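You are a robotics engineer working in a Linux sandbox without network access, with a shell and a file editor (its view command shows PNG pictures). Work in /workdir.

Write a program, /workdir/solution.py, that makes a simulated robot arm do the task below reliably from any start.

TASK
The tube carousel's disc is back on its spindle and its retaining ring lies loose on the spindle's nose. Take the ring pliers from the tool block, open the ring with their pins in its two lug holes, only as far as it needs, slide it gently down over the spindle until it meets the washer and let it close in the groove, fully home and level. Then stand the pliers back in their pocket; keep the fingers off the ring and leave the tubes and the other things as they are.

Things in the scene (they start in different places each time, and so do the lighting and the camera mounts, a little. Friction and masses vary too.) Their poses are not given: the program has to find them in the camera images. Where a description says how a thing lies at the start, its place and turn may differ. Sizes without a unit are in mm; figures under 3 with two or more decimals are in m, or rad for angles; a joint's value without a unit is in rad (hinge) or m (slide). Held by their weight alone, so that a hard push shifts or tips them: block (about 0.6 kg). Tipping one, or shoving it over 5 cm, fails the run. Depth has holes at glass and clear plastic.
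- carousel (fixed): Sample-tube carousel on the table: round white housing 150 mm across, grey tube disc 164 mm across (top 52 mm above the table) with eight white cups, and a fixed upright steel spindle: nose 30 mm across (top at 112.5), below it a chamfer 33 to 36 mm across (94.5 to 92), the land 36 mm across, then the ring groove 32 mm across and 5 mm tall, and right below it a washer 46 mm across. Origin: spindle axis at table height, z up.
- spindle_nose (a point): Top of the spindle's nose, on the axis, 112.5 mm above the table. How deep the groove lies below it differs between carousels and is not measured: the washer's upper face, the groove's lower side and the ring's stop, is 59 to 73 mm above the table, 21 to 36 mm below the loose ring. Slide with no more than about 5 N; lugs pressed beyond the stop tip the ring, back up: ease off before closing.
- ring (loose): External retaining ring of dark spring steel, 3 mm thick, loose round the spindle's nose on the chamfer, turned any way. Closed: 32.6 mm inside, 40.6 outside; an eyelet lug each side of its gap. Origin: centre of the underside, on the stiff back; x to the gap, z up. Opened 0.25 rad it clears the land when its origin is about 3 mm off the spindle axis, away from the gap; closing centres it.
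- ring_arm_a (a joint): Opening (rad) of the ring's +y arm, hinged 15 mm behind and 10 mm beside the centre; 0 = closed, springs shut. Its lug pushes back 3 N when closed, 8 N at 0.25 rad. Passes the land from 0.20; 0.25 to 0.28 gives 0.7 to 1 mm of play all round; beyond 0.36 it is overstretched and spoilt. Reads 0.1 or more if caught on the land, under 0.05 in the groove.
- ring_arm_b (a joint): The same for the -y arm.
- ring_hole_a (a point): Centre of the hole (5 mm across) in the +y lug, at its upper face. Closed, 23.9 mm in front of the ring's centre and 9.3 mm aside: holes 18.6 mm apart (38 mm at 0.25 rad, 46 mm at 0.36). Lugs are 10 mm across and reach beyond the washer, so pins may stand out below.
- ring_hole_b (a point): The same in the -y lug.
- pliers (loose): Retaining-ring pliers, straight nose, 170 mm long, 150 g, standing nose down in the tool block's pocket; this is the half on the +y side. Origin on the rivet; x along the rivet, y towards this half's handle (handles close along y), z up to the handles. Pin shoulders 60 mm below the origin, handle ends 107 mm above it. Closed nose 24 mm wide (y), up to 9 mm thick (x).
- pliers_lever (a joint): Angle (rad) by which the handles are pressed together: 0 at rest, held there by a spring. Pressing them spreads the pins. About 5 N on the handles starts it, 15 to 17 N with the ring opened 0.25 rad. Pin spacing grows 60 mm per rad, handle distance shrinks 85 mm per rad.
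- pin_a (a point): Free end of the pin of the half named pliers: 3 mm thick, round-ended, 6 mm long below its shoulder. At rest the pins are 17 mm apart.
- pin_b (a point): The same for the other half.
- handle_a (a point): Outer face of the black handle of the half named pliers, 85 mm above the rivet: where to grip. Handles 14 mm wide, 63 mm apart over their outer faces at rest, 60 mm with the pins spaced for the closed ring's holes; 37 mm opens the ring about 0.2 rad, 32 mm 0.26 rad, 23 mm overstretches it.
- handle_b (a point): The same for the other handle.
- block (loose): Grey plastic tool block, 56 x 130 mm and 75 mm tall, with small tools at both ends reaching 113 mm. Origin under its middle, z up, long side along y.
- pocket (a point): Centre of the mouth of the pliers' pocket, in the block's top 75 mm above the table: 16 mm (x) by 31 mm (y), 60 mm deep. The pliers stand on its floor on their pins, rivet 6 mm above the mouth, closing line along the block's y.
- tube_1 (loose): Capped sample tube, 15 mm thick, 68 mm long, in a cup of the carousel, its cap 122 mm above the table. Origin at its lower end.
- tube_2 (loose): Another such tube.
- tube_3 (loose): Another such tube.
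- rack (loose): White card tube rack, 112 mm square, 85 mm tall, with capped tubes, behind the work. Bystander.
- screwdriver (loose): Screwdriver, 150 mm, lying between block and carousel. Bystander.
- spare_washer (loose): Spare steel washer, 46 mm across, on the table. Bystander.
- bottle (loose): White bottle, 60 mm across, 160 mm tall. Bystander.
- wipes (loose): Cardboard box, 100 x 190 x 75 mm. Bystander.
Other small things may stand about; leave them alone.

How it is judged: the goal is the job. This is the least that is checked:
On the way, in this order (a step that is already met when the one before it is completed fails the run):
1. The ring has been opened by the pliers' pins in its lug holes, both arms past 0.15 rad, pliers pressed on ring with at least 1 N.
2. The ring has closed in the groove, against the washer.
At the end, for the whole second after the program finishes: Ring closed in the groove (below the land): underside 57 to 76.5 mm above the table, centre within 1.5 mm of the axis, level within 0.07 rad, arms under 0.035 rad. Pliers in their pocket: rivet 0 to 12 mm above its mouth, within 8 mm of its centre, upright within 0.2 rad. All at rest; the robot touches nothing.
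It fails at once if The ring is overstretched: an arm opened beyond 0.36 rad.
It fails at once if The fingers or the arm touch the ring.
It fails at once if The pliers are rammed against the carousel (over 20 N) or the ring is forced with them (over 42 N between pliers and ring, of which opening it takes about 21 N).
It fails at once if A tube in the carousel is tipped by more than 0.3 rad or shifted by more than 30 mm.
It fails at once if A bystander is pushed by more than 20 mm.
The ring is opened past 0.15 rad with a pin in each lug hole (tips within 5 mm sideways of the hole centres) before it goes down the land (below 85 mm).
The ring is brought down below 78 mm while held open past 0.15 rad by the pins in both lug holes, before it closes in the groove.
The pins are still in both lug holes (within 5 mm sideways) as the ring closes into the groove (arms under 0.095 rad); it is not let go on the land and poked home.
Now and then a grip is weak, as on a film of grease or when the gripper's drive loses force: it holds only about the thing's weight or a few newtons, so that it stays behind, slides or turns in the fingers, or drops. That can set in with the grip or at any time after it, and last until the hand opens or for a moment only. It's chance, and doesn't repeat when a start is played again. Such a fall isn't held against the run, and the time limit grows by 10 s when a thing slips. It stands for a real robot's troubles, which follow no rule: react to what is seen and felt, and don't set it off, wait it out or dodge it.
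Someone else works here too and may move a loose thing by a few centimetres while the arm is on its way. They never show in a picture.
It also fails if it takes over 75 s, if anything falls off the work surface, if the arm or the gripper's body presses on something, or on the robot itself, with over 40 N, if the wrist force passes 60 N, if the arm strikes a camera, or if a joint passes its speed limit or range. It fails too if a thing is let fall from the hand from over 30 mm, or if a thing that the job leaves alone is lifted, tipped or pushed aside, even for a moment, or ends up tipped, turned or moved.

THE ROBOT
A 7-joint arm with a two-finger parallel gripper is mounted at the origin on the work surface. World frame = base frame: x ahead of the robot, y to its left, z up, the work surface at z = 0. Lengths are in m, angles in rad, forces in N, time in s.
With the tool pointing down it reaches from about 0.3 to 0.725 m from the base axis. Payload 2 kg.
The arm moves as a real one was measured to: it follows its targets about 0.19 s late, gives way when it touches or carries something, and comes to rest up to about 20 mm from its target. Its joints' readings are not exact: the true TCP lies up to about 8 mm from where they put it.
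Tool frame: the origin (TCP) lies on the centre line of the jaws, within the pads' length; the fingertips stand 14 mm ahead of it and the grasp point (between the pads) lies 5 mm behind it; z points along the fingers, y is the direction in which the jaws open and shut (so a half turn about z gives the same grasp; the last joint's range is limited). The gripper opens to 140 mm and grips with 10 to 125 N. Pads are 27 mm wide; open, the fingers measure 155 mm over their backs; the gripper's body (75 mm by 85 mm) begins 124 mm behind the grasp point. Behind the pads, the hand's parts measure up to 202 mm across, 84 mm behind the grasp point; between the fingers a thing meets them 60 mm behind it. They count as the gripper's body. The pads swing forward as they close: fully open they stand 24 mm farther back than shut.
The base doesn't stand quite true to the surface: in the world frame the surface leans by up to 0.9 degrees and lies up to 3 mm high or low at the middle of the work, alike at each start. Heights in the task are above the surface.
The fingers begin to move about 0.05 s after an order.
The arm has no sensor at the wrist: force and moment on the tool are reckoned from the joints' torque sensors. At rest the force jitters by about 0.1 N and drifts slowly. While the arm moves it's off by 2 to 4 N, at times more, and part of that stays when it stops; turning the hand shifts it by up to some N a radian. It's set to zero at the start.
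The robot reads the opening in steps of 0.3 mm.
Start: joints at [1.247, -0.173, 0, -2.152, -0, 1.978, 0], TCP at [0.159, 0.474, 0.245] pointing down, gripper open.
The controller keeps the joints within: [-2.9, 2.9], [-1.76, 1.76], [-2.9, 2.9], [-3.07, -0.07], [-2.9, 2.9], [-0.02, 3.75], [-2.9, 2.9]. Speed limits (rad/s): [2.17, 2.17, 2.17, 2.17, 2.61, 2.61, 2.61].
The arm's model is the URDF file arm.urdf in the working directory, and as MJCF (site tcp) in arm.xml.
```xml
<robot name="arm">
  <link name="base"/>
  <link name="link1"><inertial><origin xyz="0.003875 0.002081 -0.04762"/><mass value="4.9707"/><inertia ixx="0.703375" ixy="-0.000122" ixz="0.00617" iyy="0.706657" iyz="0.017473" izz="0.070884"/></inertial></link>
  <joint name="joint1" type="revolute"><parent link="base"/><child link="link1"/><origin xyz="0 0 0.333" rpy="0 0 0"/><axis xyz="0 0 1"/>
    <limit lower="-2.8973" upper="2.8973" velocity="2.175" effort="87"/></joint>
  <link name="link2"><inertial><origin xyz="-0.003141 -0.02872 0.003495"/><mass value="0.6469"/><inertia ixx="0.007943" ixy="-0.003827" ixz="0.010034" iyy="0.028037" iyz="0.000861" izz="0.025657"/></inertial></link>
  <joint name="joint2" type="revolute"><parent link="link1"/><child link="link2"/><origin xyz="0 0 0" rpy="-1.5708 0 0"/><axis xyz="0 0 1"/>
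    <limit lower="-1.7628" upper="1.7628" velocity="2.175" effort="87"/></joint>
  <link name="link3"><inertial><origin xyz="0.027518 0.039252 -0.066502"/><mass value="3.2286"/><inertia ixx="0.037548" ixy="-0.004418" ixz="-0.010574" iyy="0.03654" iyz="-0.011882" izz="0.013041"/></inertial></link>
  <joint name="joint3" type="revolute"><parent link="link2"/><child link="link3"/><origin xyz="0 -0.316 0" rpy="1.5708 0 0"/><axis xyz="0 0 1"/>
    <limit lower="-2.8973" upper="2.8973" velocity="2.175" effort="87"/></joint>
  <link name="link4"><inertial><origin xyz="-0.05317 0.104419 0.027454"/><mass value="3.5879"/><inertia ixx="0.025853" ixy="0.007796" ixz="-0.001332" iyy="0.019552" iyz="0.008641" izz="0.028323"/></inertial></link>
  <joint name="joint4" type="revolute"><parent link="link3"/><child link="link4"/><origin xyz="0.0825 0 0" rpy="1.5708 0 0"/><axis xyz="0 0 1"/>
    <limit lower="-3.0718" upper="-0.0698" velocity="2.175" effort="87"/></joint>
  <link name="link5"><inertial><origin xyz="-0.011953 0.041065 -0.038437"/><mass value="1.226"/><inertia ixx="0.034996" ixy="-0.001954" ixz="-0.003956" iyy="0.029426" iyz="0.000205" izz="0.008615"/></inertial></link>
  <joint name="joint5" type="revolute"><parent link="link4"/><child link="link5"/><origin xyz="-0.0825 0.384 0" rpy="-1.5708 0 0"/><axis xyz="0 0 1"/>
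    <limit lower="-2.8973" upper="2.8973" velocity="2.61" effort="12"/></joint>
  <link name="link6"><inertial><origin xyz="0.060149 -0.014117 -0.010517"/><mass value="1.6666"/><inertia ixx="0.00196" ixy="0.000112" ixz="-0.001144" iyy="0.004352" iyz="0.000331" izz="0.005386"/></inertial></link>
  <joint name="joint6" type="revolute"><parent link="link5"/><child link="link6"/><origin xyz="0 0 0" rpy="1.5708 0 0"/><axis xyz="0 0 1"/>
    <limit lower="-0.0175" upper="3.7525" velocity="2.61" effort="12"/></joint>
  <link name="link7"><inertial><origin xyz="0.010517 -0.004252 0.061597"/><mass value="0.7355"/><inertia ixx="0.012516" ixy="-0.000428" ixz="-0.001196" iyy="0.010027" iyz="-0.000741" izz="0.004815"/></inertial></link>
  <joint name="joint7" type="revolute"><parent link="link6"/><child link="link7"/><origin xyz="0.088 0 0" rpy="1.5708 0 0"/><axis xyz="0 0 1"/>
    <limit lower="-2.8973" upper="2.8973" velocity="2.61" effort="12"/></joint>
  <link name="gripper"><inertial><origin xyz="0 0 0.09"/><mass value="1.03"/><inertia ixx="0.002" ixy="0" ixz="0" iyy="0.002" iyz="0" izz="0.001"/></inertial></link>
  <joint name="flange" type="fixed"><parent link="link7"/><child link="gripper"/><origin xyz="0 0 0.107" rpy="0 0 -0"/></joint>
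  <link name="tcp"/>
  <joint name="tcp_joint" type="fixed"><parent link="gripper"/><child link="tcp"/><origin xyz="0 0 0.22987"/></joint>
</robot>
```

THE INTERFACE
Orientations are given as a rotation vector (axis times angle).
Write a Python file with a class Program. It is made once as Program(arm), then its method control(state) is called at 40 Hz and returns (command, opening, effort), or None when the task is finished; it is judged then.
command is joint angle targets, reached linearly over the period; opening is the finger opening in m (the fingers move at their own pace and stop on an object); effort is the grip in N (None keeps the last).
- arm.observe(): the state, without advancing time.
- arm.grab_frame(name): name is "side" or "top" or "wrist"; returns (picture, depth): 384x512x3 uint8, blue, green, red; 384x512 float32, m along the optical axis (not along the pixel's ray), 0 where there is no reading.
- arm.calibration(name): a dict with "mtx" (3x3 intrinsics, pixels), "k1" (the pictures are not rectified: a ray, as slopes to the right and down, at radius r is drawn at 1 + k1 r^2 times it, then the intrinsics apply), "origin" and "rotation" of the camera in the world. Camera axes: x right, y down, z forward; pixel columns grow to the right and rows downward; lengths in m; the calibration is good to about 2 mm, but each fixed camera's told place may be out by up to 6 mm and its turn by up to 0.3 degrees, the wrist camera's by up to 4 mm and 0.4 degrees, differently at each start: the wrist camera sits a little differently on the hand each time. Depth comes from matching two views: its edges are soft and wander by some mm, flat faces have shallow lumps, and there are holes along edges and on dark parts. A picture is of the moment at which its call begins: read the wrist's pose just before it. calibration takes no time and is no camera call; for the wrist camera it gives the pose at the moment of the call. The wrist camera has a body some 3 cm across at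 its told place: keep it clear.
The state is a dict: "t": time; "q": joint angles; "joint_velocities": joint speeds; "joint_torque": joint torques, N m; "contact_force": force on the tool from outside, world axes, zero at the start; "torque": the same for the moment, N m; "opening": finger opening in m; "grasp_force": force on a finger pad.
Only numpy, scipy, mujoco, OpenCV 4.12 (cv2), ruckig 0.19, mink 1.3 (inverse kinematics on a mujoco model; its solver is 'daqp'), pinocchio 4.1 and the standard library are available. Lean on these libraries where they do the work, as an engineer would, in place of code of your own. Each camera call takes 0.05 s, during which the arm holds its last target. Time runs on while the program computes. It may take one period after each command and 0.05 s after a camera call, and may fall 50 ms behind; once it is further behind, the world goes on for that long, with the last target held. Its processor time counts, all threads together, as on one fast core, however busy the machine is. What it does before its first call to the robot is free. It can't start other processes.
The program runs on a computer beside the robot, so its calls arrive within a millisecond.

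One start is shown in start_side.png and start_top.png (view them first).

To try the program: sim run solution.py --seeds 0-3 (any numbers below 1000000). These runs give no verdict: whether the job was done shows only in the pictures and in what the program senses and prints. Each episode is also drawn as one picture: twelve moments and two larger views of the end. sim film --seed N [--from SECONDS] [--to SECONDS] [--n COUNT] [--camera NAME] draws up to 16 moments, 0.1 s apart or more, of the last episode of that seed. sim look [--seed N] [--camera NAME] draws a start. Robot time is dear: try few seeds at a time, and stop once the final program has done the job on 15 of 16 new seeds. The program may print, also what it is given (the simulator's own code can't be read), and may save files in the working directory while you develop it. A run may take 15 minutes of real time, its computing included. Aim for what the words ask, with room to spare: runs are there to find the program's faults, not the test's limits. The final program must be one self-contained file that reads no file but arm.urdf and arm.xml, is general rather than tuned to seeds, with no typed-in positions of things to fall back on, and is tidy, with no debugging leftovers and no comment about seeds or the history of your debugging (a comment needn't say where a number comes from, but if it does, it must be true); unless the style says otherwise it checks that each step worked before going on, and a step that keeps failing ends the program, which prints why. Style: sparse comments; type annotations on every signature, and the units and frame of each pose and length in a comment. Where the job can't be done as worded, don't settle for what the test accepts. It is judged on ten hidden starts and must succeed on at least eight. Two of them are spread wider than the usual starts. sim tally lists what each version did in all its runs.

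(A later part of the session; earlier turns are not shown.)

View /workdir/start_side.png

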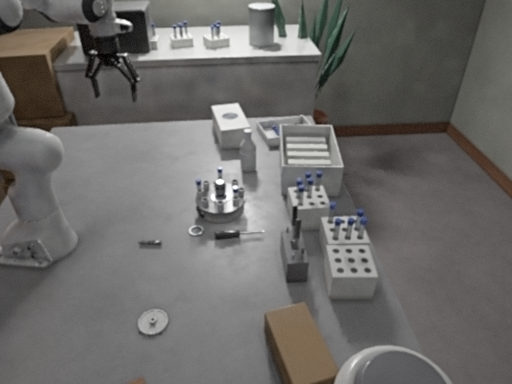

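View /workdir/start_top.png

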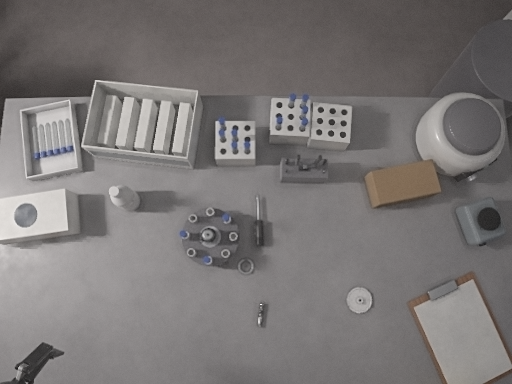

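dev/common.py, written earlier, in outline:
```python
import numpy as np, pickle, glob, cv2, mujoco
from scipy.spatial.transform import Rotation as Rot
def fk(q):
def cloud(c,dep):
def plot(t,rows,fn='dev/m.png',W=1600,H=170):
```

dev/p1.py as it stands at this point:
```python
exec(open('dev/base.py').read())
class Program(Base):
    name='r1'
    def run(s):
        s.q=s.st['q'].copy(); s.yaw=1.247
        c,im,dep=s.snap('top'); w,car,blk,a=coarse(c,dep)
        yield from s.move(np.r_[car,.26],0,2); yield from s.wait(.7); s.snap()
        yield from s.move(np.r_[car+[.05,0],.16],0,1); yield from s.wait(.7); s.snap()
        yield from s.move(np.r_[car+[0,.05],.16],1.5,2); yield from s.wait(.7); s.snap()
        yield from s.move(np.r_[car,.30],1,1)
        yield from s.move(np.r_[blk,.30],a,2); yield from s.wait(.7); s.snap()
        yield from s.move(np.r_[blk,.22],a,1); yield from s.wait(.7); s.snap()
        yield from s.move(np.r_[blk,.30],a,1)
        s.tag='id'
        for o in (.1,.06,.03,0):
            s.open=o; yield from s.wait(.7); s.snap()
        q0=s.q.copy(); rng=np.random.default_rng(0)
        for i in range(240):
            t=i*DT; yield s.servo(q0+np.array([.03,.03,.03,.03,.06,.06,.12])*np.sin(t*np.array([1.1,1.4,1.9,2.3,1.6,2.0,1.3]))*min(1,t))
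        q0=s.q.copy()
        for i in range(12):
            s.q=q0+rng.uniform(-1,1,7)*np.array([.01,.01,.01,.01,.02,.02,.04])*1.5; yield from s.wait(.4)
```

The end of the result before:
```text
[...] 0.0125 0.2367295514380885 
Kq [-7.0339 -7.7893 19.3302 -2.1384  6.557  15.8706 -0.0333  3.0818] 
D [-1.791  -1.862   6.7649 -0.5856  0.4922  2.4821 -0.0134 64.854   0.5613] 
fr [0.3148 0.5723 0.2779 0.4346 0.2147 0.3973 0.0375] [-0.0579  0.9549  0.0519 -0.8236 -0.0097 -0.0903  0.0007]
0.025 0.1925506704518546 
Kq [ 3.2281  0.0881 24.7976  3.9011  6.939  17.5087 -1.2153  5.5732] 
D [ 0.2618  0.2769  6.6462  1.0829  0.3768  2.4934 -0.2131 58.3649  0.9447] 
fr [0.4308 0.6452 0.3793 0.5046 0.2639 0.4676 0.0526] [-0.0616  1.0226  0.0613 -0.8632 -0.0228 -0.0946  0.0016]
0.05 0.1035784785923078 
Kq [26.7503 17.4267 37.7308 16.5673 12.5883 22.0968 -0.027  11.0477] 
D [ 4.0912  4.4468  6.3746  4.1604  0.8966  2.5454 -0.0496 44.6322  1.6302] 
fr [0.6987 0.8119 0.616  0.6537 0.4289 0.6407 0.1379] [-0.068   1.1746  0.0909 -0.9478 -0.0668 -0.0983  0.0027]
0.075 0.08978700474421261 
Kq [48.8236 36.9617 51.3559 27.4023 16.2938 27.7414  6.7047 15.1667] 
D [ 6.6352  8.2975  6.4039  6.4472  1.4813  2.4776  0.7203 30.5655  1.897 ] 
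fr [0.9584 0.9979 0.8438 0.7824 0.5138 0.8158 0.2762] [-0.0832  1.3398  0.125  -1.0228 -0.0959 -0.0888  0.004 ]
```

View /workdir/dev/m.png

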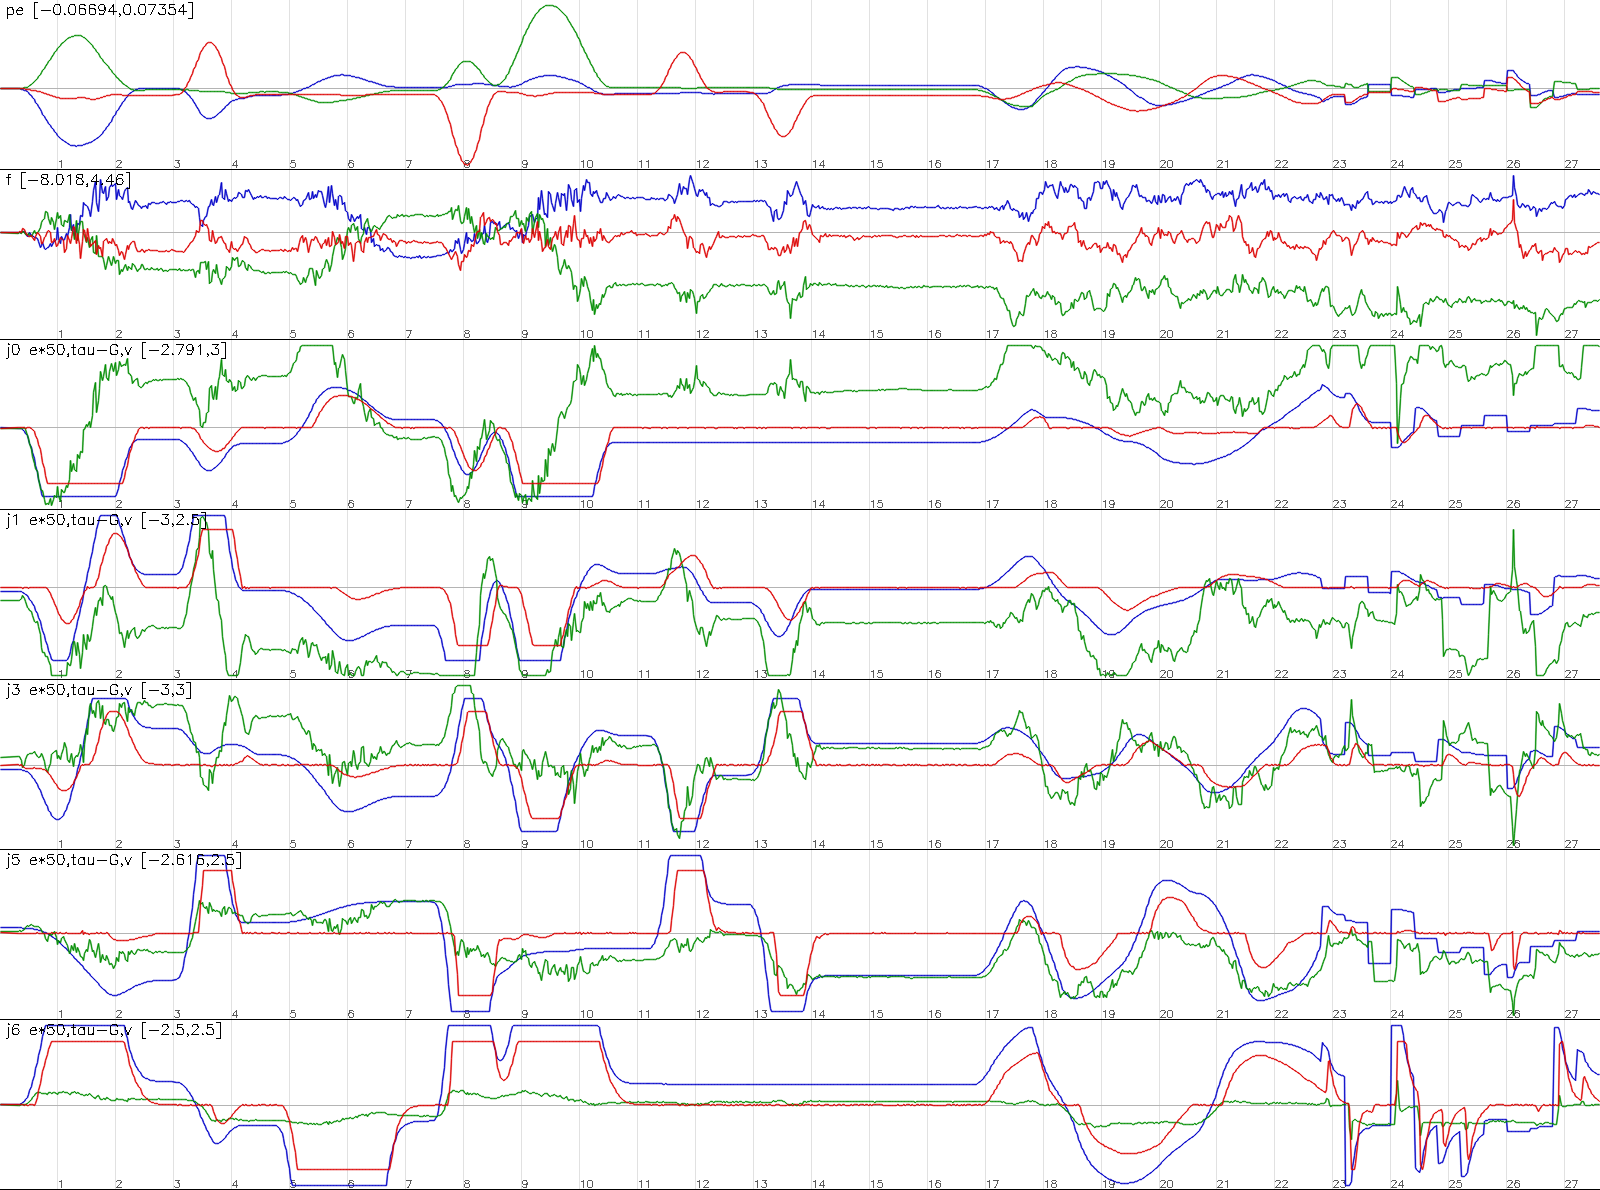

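```bash
cd /workdir; cat > dev/a.py <<'E'
from common import *
L,F=pickle.load(open('dev/r1.pkl','rb'))
g=lambda k:np.array([l[k] for l in L])
t,q,c,v,tau,f=map(g,('t','q','cmd','joint_velocities','joint_torque','contact_force'))
G=[];JJ=[];ID=[]
a=np.gradient(v,t,axis=0)
for qq,vv,aa in zip(q,v,a):
    d.qpos[:]=qq; d.qvel[:]=0; mujoco.mj_forward(m,d); G.append(d.qfrc_bias.copy())
    J=np.zeros((6,7)); mujoco.mj_jac(m,d,J[:3],J[3:],d.body('gripper').xpos,m.body('gripper').id); JJ.append(J)
    d.qvel[:]=vv; d.qacc[:]=aa; mujoco.mj_inverse(m,d); ID.append(d.qfrc_inverse-G[-1])
G=np.array(G);J=np.array(JJ);ID=np.array(ID)
Kq=np.diag([40,30,50,25,35,25,10.]);Dq=np.diag([4,6,5,5,3,2,1.])
for delay in (.05,.055,.06,.065,.07,.08):
    cd=np.array([np.interp(t-delay,t+.025,c[:,j]) for j in range(7)]).T; e=cd-q
    T=np.array([(Kq+j.T@np.diag([400]*3+[15]*3)@j)@ee-(Dq+j.T@np.diag([37]*3+[2]*3)@j)@vv for j,ee,vv in zip(J,e,v)])-ID
    out=[]
    for j in range(7):
        k=abs(v[:,j])>.005; A=np.c_[np.sign(v[k,j]),v[k,j],np.ones(k.sum()),np.sign(v[k,j])*abs(G[k,j])*(j in(1,3))]; w=np.linalg.lstsq(A,T[k,j],rcond=None)[0]; out.append(np.r_[w,(A@w-T[k,j]).std()])
    print(delay,'\n',np.array(out).T)
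    if delay==.06: TT=T
plot(t,[(f'j{j}',np.c_[TT[:,j].clip(-3,3),v[:,j].clip(-.1,.1)*10]) for j in range(7)])
E
python dev/a.py
```

View /workdir/dev/m.png

```text
0.05 
 [[ 0.9058  0.4451  1.1391  2.1719  0.7825  0.7458  0.3266]
 [ 3.917   1.837  -2.7942  1.8495  1.2434  0.7326  0.6748]
 [ 0.1019 -1.2785 -0.1827  1.0158  0.1718  0.0874  0.0182]
 [ 0.      0.023   0.     -0.058   0.      0.      0.    ]
 [ 0.2431  0.1984  0.4174  0.1711  0.2096  0.1612  0.1274]]
0.055 
 [[ 0.8897  0.4455  1.0046  1.901   0.765   0.7407  0.3233]
 [ 3.1384  1.353  -1.0144  1.4472  1.2519  0.68    0.5331]
 [ 0.0919 -1.277  -0.1507  1.0113  0.1729  0.0883  0.0131]
 [ 0.      0.0223  0.     -0.0471  0.      0.      0.    ]
 [ 0.1775  0.1488  0.2831  0.1183  0.1812  0.1469  0.0877]]
0.06 
 [[ 0.8737  0.4459  0.8702  1.6301  0.7474  0.7356  0.32  ]
 [ 2.3598  0.869   0.7653  1.045   1.2604  0.6275  0.3915]
 [ 0.0819 -1.2756 -0.1187  1.0068  0.174   0.0892  0.008 ]
 [ 0.      0.0216  0.     -0.0362  0.      0.      0.    ]
 [ 0.1218  0.1049  0.1665  0.0715  0.1597  0.1339  0.049 ]]
0.065 
 [[ 0.8577  0.4463  0.7358  1.3592  0.7298  0.7305  0.3166]
 [ 1.5812  0.3851  2.5451  0.6427  1.269   0.5749  0.2498]
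 [ 0.0719 -1.2741 -0.0867  1.0023  0.1751  0.0901  0.003 ]
 [ 0.      0.021   0.     -0.0253  0.      0.      0.    ]
 [ 0.0952  0.0771  0.1301  0.0509  0.1481  0.1225  0.0201]]
0.07 
 [[ 0.8417  0.4467  0.6013  1.0882  0.7122  0.7253  0.3133]
 [ 0.8026 -0.0989  4.3249  0.2404  1.2775  0.5224  0.1082]
 [ 0.0619 -1.2726 -0.0547  0.9977  0.1762  0.091  -0.0021]
 [ 0.      0.0203  0.     -0.0144  0.      0.      0.    ]
 [ 0.1191  0.0833  0.2186  0.0802  0.1487  0.1134  0.041 ]]
0.08 
 [[ 0.8045  0.4321  0.3066  0.6142  0.7019  0.7099  0.3094]
 [-0.755  -1.0933  8.4093 -0.5709  0.8561  0.4269 -0.1889]
 [ 0.0404 -1.2688  0.009   0.9857  0.1751  0.0915 -0.013 ]
 [ 0.      0.0196  0.      0.0044  0.      0.      0.    ]
 [ 0.2201  0.1613  0.4628  0.1651  0.1731  0.112   0.0888]]
```

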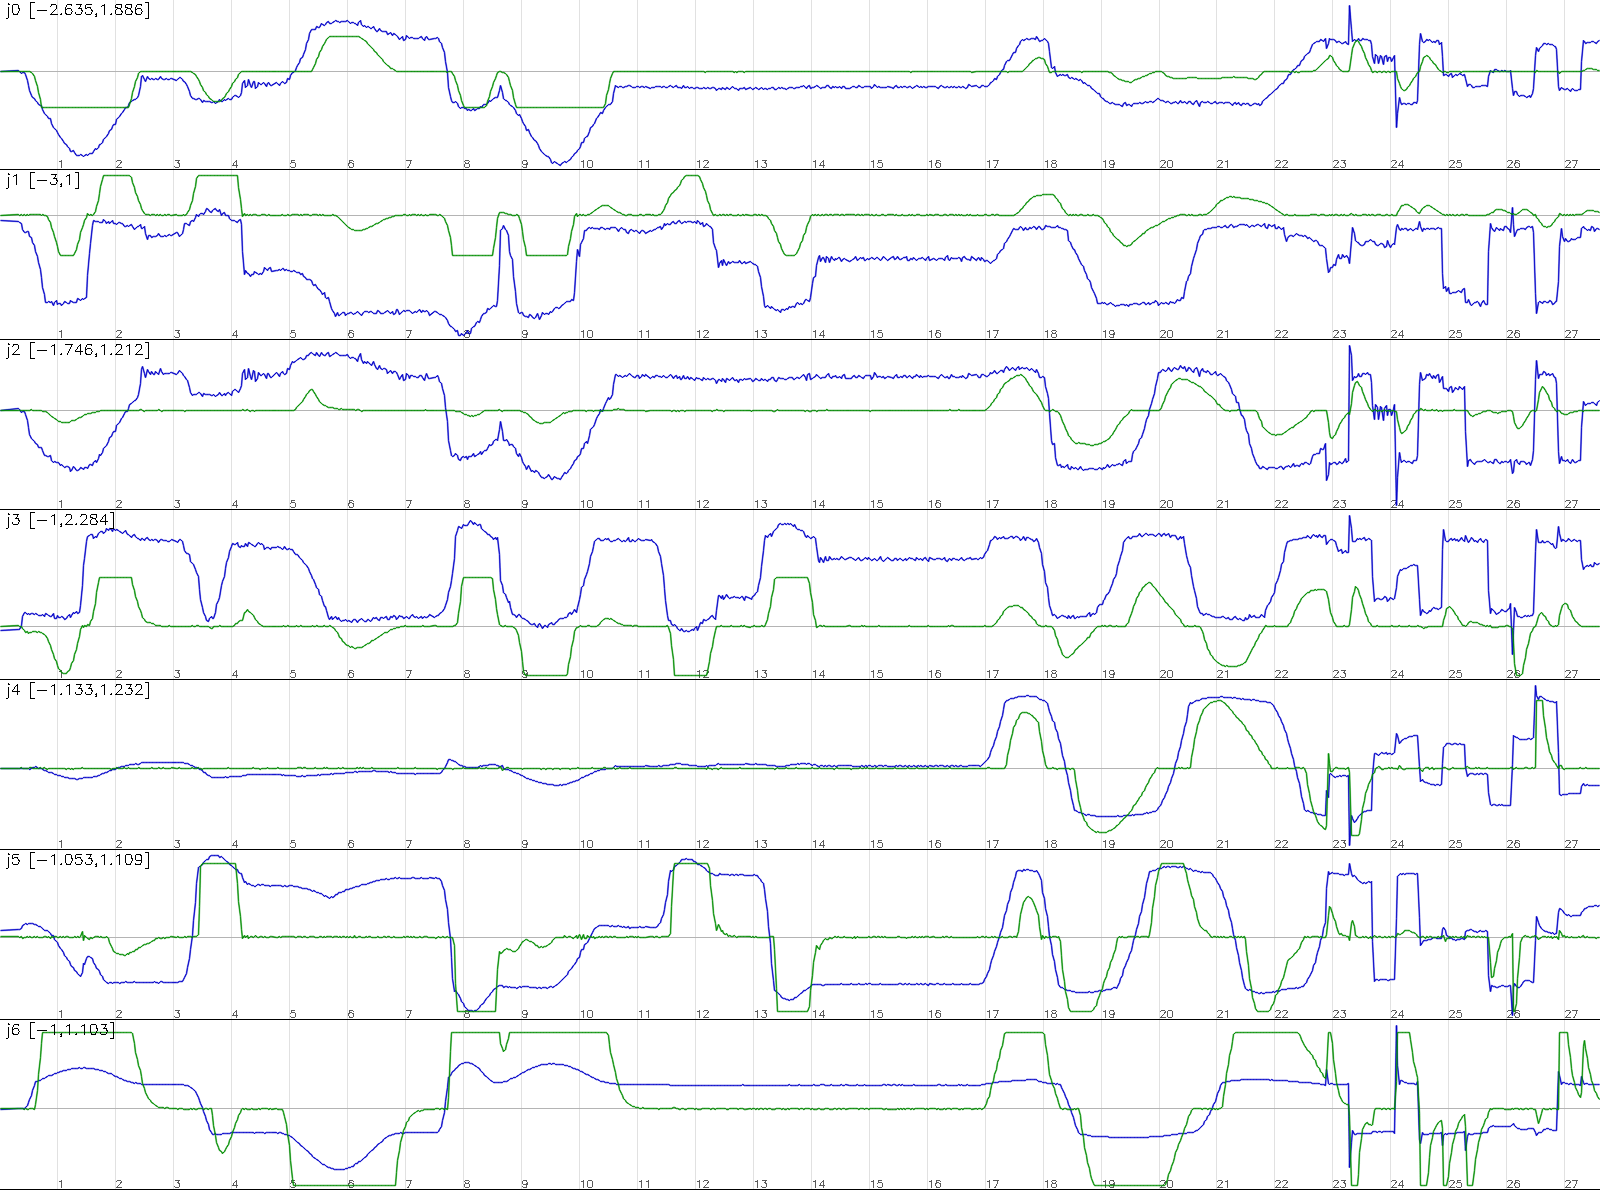

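```bash
cd /workdir; cat > dev/ctl.py <<'E'
KQ=np.array([40,30,50,25,35,25,10.]);DQ=np.array([4,6,5,5,3,2,1.])
KX=np.array([400.]*3+[15]*3);DX=np.array([37.]*3+[2]*3)
FRIC=np.array([.86,1.0,.74,.8,.73,.73,.32]); VISC=np.array([1.2,.4,2.,.6,1.2,.6,.25]); BIAS=np.array([.07,-1.27,-.09,1.,.17,.09,0])
class Servo:
    """ref is pushed LEAD steps ahead of when it is due"""
    def __init__(s,m,q,t,ki=5.,e0=.0006,fc=.85,kp=.0):
        s.m=m; s.d=mujoco.MjData(m); s.h=[(t-1,q.copy()),(t-.025,q.copy())]; s.I=np.zeros(7); s.v=np.zeros(7); s.ki,s.e0,s.fc,s.kp=ki,e0,fc,kp
        s.cmds=[(t-1,q.copy()),(t,q.copy())]; s.hold=False; s.res=np.zeros(7); s.vp=np.zeros(7); s.tp=t-.025
    def at(s,h,t):
        T=[a for a,_ in h]; Q=np.array([b for _,b in h]); return np.array([np.interp(t,T,Q[:,j]) for j in range(7)])
    def step(s,st,ref):
        t,q,qv=st['t'],st['q'],st['joint_velocities']
        v=(ref-s.h[-1][1])/DT; a=(v-s.v)/DT; s.v=v
        s.h=s.h[-10:]+[(t,ref.copy())]
        e=s.at(s.h,t-.09)-q; s.e=e
        d=s.d; d.qpos[:]=q; mujoco.mj_forward(s.m,d); J=np.zeros((6,7)); b=s.m.body('gripper').id; mujoco.mj_jac(s.m,d,J[:3],J[3:],d.xpos[b],b)
        K=np.diag(KQ)+J.T@(KX[:,None]*J); D=np.diag(DQ+VISC)+J.T@(DX[:,None]*J); M=np.zeros((7,7)); mujoco.mj_fullM(s.m,d,M) if not hasattr(d,'qM') else mujoco.mj_fullM(s.m,M,d.qM)
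        s.res=K@(s.at(s.cmds,t-.065)-q)-D@qv-M@(qv-s.vp)/(t-s.tp); s.vp=qv; s.tp=t
        if not s.hold: s.I=np.clip(s.I+s.ki*DT*(K@np.clip(e,-.003,.003)),-1.5,1.5)
        sg=np.clip(v/.003+e/s.e0,-1,1)
        tau=D@v+M@np.clip(a,-8,8)+BIAS+s.fc*FRIC*sg+s.I
        c=ref+np.linalg.solve(K,tau)+s.kp*e
        s.cmds=s.cmds[-10:]+[(t+DT,c)]
        return c
E
cat > dev/simc.py <<'E'
exec(open('dev/base.py').read()); exec(open('dev/ctl.py').read())
from common import plot,fk
B=Base.__new__(Base); B.run=lambda:None; Base.__init__(B,None)
q0=B.ik(np.array([.5,.2,.3]),down(.3),np.array([.3,0,0,-2,0,2,0.]),30)
def refs():
    B.q=q0.copy(); B.yaw=.3; p=np.array([.5,.2,.3])
    yield from B.wait(.5)
    for dp,dy,T,W in (([0,-.3,0],1,1.5,1),([0,0,-.05],0,.7,1),([.002,.001,0],.02,.3,1),([-.001,.001,0],-.02,.3,1),([0,0,-.03],0,3,1),([.004,0,.004],0,1.5,1),([0,0,.03],0,1,1)):
        p=p+dp; yield from B.move(p,B.yaw+dy,T); yield from B.wait(W)
R=list(refs())
def run(seed,**kw):
    rng=np.random.default_rng(seed)
    m=mujoco.MjModel.from_xml_path('arm.xml'); m.opt.gravity[:]=0; m.opt.timestep=.0025; m.opt.integrator=3
    m.dof_frictionloss[:]=FRIC*rng.uniform(.8,1.2,7); m.dof_damping[:]=VISC; m.dof_solimp[:,:2]=.9999; m.dof_solref[:,0]=.005
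    bias=BIAS+rng.normal(size=7)*FRIC*.2
    d=mujoco.MjData(m); d.qpos[:]=q0; S=Servo(B.m,q0,0,**kw); T=[-1,0];C=[q0,q0]; E=[]; J=np.zeros((6,7)); b=m.body('gripper').id
    for i,r in enumerate(R):
        t=i*DT; c=S.step(dict(t=t,q=d.qpos+rng.normal(size=7)*2e-5,joint_velocities=d.qvel+rng.normal(size=7)*5e-4),r); T.append(t+DT); C.append(c)
        tip=lambda q:(lambda p,R:p+R[:,2]*.146)(*fk(q))
        E.append(tip(d.qpos)-tip(d.qpos*0+S.at(S.h,t-.09)))
        for k in range(10):
            x=(t+k*.0025-.065)/DT+1; i0=max(int(np.floor(x)),0); w=x-i0 if x>0 else 0; cc=C[i0]*(1-w)+C[i0+1]*w
            mujoco.mj_step1(m,d); mujoco.mj_jac(m,d,J[:3],J[3:],d.xpos[b],b); e=cc-d.qpos
            d.qfrc_applied[:]=KQ*e-DQ*d.qvel+J.T@(KX*(J@e)-DX*(J@d.qvel))-bias+d.qfrc_bias; mujoco.mj_step2(m,d)
    return np.array(E)*1e3
rows=[]
for kw in (dict(ki=3,e0=.0006,fc=.85),dict(ki=3,e0=.0015,fc=.85),dict(ki=3,e0=.0006,fc=.7),dict(ki=3,e0=.001,fc=.7,kp=.5),dict(ki=5,e0=.001,fc=.7,kp=.5),dict(ki=2,e0=.002,fc=1,kp=.3),dict(ki=5,e0=.001,fc=.6,kp=1)):
    Es=[run(s,**kw) for s in range(4)]; print(kw,[np.sqrt((E[120:]**2).sum(1).mean()).round(2) for E in Es]); rows.append((str(kw),Es[1].clip(-2,2)))
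plot(np.arange(len(R))*DT,rows)
E
python dev/simc.py
```

View /workdir/dev/m.png

```text
Traceback (most recent call last):
  File "/workdir/dev/simc.py", line 28, in <module>
    Es=[run(s,**kw) for s in range(4)]; print(kw,[np.sqrt((E[120:]**2).sum(1).mean()).round(2) for E in Es]); rows.append((str(kw),Es[1].clip(-2,2)))
        ~~~^^^^^^^^
  File "/workdir/dev/simc.py", line 18, in run
    t=i*DT; c=S.step(dict(t=t,q=d.qpos+rng.normal(size=7)*2e-5,joint_velocities=d.qvel+rng.normal(size=7)*5e-4),r); T.append(t+DT); C.append(c)
              ~~~~~~^^^^^^^^^^^^^^^^^^^^^^^^^^^^^^^^^^^^^^^^^^^^^^^^^^^^^^^^^^^^^^^^^^^^^^^^^^^^^^^^^^^^^^^^^^^^^^
  File "<string>", line 17, in step
TypeError: mj_fullM(): incompatible function arguments. The following argument types are supported:
    1. (m: mujoco._structs.MjModel, d: mujoco._structs.MjData, dst: typing.Annotated[numpy.typing.NDArray[numpy.float64], "[m, n]", "flags.writeable", "flags.c_contiguous"]) -> None

Invoked with: <mujoco._structs.MjModel object at 0x7ff59d727d30>, array([[0., 0., 0., 0., 0., 0., 0.],
       [0., 0., 0., 0., 0., 0., 0.],
       [0., 0., 0., 0., 0., 0., 0.],
       [0., 0., 0., 0., 0., 0., 0.],
       [0., 0., 0., 0., 0., 0., 0.],
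       [0., 0., 0., 0., 0., 0., 0.],
       [0., 0., 0., 0., 0., 0., 0.]]), array([ 1.7208,  2.5399, -0.0305,  1.6042, -0.0283,  1.4238,  1.1978, -0.0063, -1.1585, -0.0046,  0.1209,  0.0246,  0.0986, -0.0229,  0.0995,  0.128 , -0.0003,
        0.1898,  0.0008, -0.1178,  0.0008,  0.0383, -0.0007,  0.0001, -0.0006, -0.0102,  0.0014, -0.0102])
```

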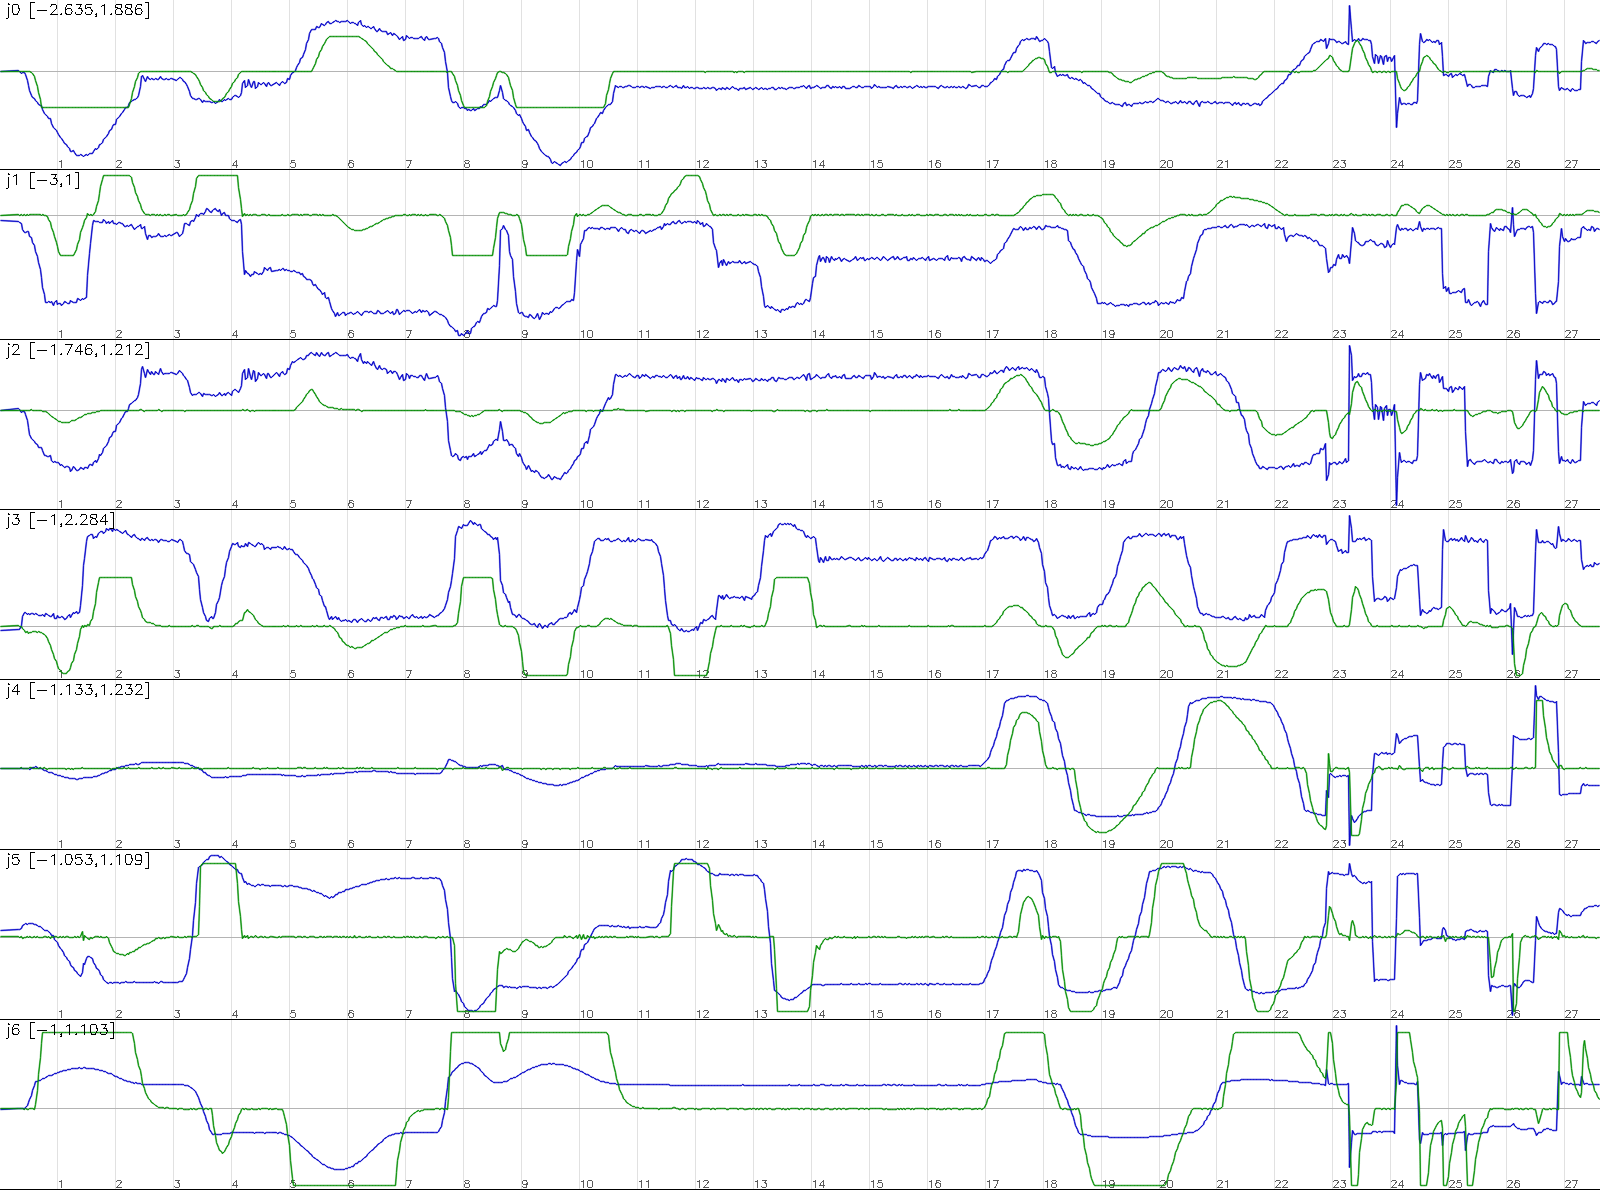

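```bash
cd /workdir; sed -i "s/ if not hasattr(d,'qM') else mujoco.mj_fullM(s.m,M,d.qM)//" dev/ctl.py; python dev/simc.py
```

View /workdir/dev/m.png

```text
{'ki': 3, 'e0': 0.0006, 'fc': 0.85} [np.float64(1.17), np.float64(0.82), np.float64(1.04), np.float64(0.69)]
{'ki': 3, 'e0': 0.0015, 'fc': 0.85} [np.float64(1.34), np.float64(0.94), np.float64(1.16), np.float64(0.98)]
{'ki': 3, 'e0': 0.0006, 'fc': 0.7} [np.float64(1.62), np.float64(1.35), np.float64(1.42), np.float64(1.14)]
{'ki': 3, 'e0': 0.001, 'fc': 0.7, 'kp': 0.5} [np.float64(1.27), np.float64(1.02), np.float64(1.08), np.float64(1.0)]
{'ki': 5, 'e0': 0.001, 'fc': 0.7, 'kp': 0.5} [np.float64(1.29), np.float64(1.12), np.float64(1.2), np.float64(0.89)]
{'ki': 2, 'e0': 0.002, 'fc': 1, 'kp': 0.3} [np.float64(0.87), np.float64(0.84), np.float64(0.78), np.float64(0.71)]
{'ki': 5, 'e0': 0.001, 'fc': 0.6, 'kp': 1} [np.float64(1.09), np.float64(1.23), np.float64(1.07), np.float64(0.94)]
```

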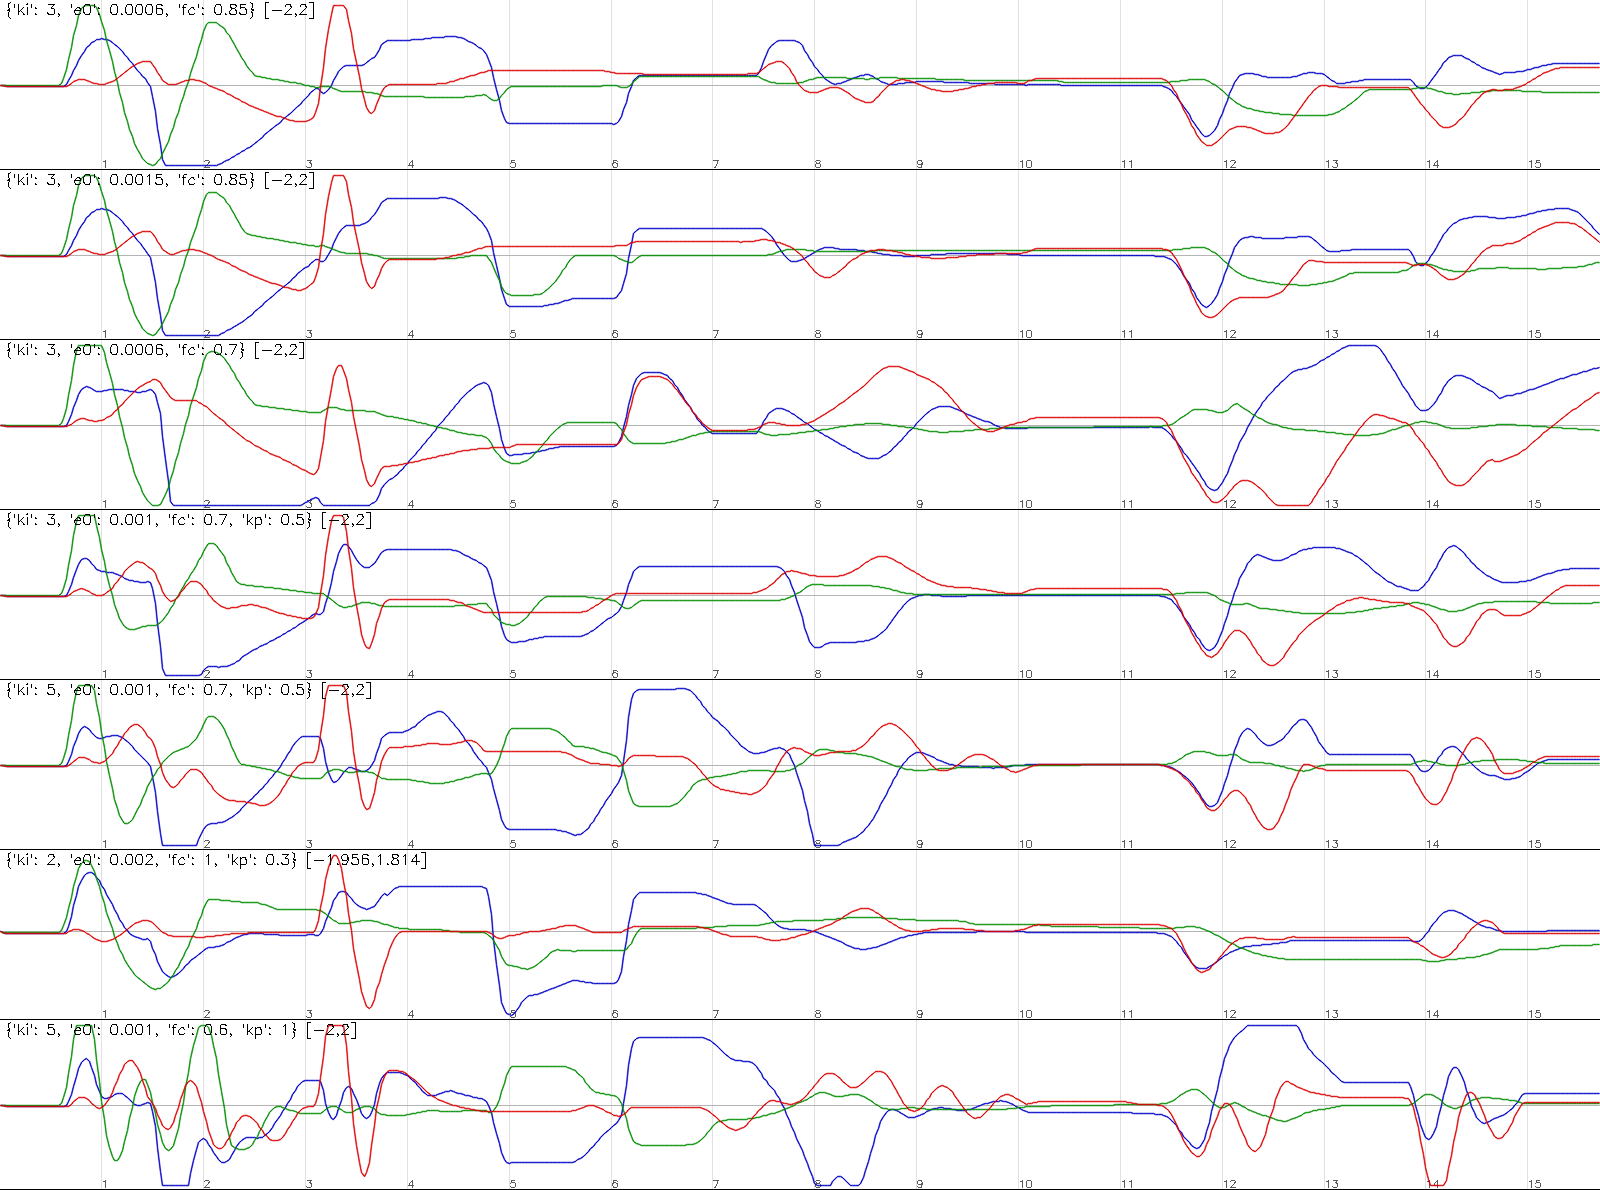

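```bash
cd /workdir; python - <<'E'
s=open('dev/ctl.py').read()
s=s.replace("s.I=np.zeros(7);","s.up=BIAS+FRIC; s.dn=BIAS-FRIC; s.lead=lead;s.al=al;s.v0=v0;").replace("kp=.0):","kp=.0,lead=.06,al=.15,v0=.001):")
s=s.replace("; s.vp=qv; s.tp=t","; vp=s.vp; s.vp=qv; s.tp=t")
a=s.index("        if not s.hold"); b=s.index("        c=ref")
s=s[:a]+'''        if not s.hold:
            up=(qv>.002)&(vp>.002); dn=(qv<-.002)&(vp<-.002); stuck=abs(qv)<.002
            s.up+=s.al*up*(s.res-s.up); s.dn+=s.al*dn*(s.res-s.dn)
            push=stuck*s.ki*DT*np.clip(e/s.e0,-1,1)*(abs(e)>s.e0*.7)
            s.up+=np.maximum(push,0); s.dn+=np.minimum(push,0)
        ep=e+s.lead*(v-qv)*(abs(v)<.01)
        sg=np.clip(v/s.v0+ep/s.e0,-1,1)
        tau=D@v+M@np.clip(a,-8,8)+(s.up+s.dn)/2+s.fc*(s.up-s.dn)/2*sg
'''+s[b:]
open('dev/ctl.py','w').write(s)
s=open('dev/simc.py').read()
a=s.index("for kw in"); b=s.index("    Es=")
s=s[:a]+"for kw in (dict(ki=.3,e0=.0003,fc=1),dict(ki=.3,e0=.0003,fc=1,kp=.4),dict(ki=.3,e0=.0002,fc=1,kp=.4,lead=0),dict(ki=.6,e0=.0003,fc=1,kp=.4,al=.3),dict(ki=.6,e0=.0002,fc=1,kp=.4,lead=.03,v0=.0005),dict(ki=1,e0=.0003,fc=1,kp=.2,lead=.03,v0=.0005),dict(ki=.3,e0=.0001,fc=1,kp=.4,lead=0.0,v0=.0003)):\n"+s[b:]
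open('dev/simc.py','w').write(s)
E
python dev/simc.py
```

View /workdir/dev/m.png

```text
{'ki': 0.3, 'e0': 0.0003, 'fc': 1} [np.float64(0.27), np.float64(0.26), np.float64(0.27), np.float64(0.25)]
{'ki': 0.3, 'e0': 0.0003, 'fc': 1, 'kp': 0.4} [np.float64(0.27), np.float64(0.29), np.float64(0.28), np.float64(0.3)]
{'ki': 0.3, 'e0': 0.0002, 'fc': 1, 'kp': 0.4, 'lead': 0} [np.float64(0.28), np.float64(0.28), np.float64(0.26), np.float64(0.28)]
{'ki': 0.6, 'e0': 0.0003, 'fc': 1, 'kp': 0.4, 'al': 0.3} [np.float64(0.28), np.float64(0.29), np.float64(0.27), np.float64(0.28)]
{'ki': 0.6, 'e0': 0.0002, 'fc': 1, 'kp': 0.4, 'lead': 0.03, 'v0': 0.0005} [np.float64(0.29), np.float64(0.28), np.float64(0.28), np.float64(0.3)]
{'ki': 1, 'e0': 0.0003, 'fc': 1, 'kp': 0.2, 'lead': 0.03, 'v0': 0.0005} [np.float64(0.29), np.float64(0.35), np.float64(0.3), np.float64(0.27)]
{'ki': 0.3, 'e0': 0.0001, 'fc': 1, 'kp': 0.4, 'lead': 0.0, 'v0': 0.0003} [np.float64(0.28), np.float64(0.27), np.float64(0.28), np.float64(0.27)]
```

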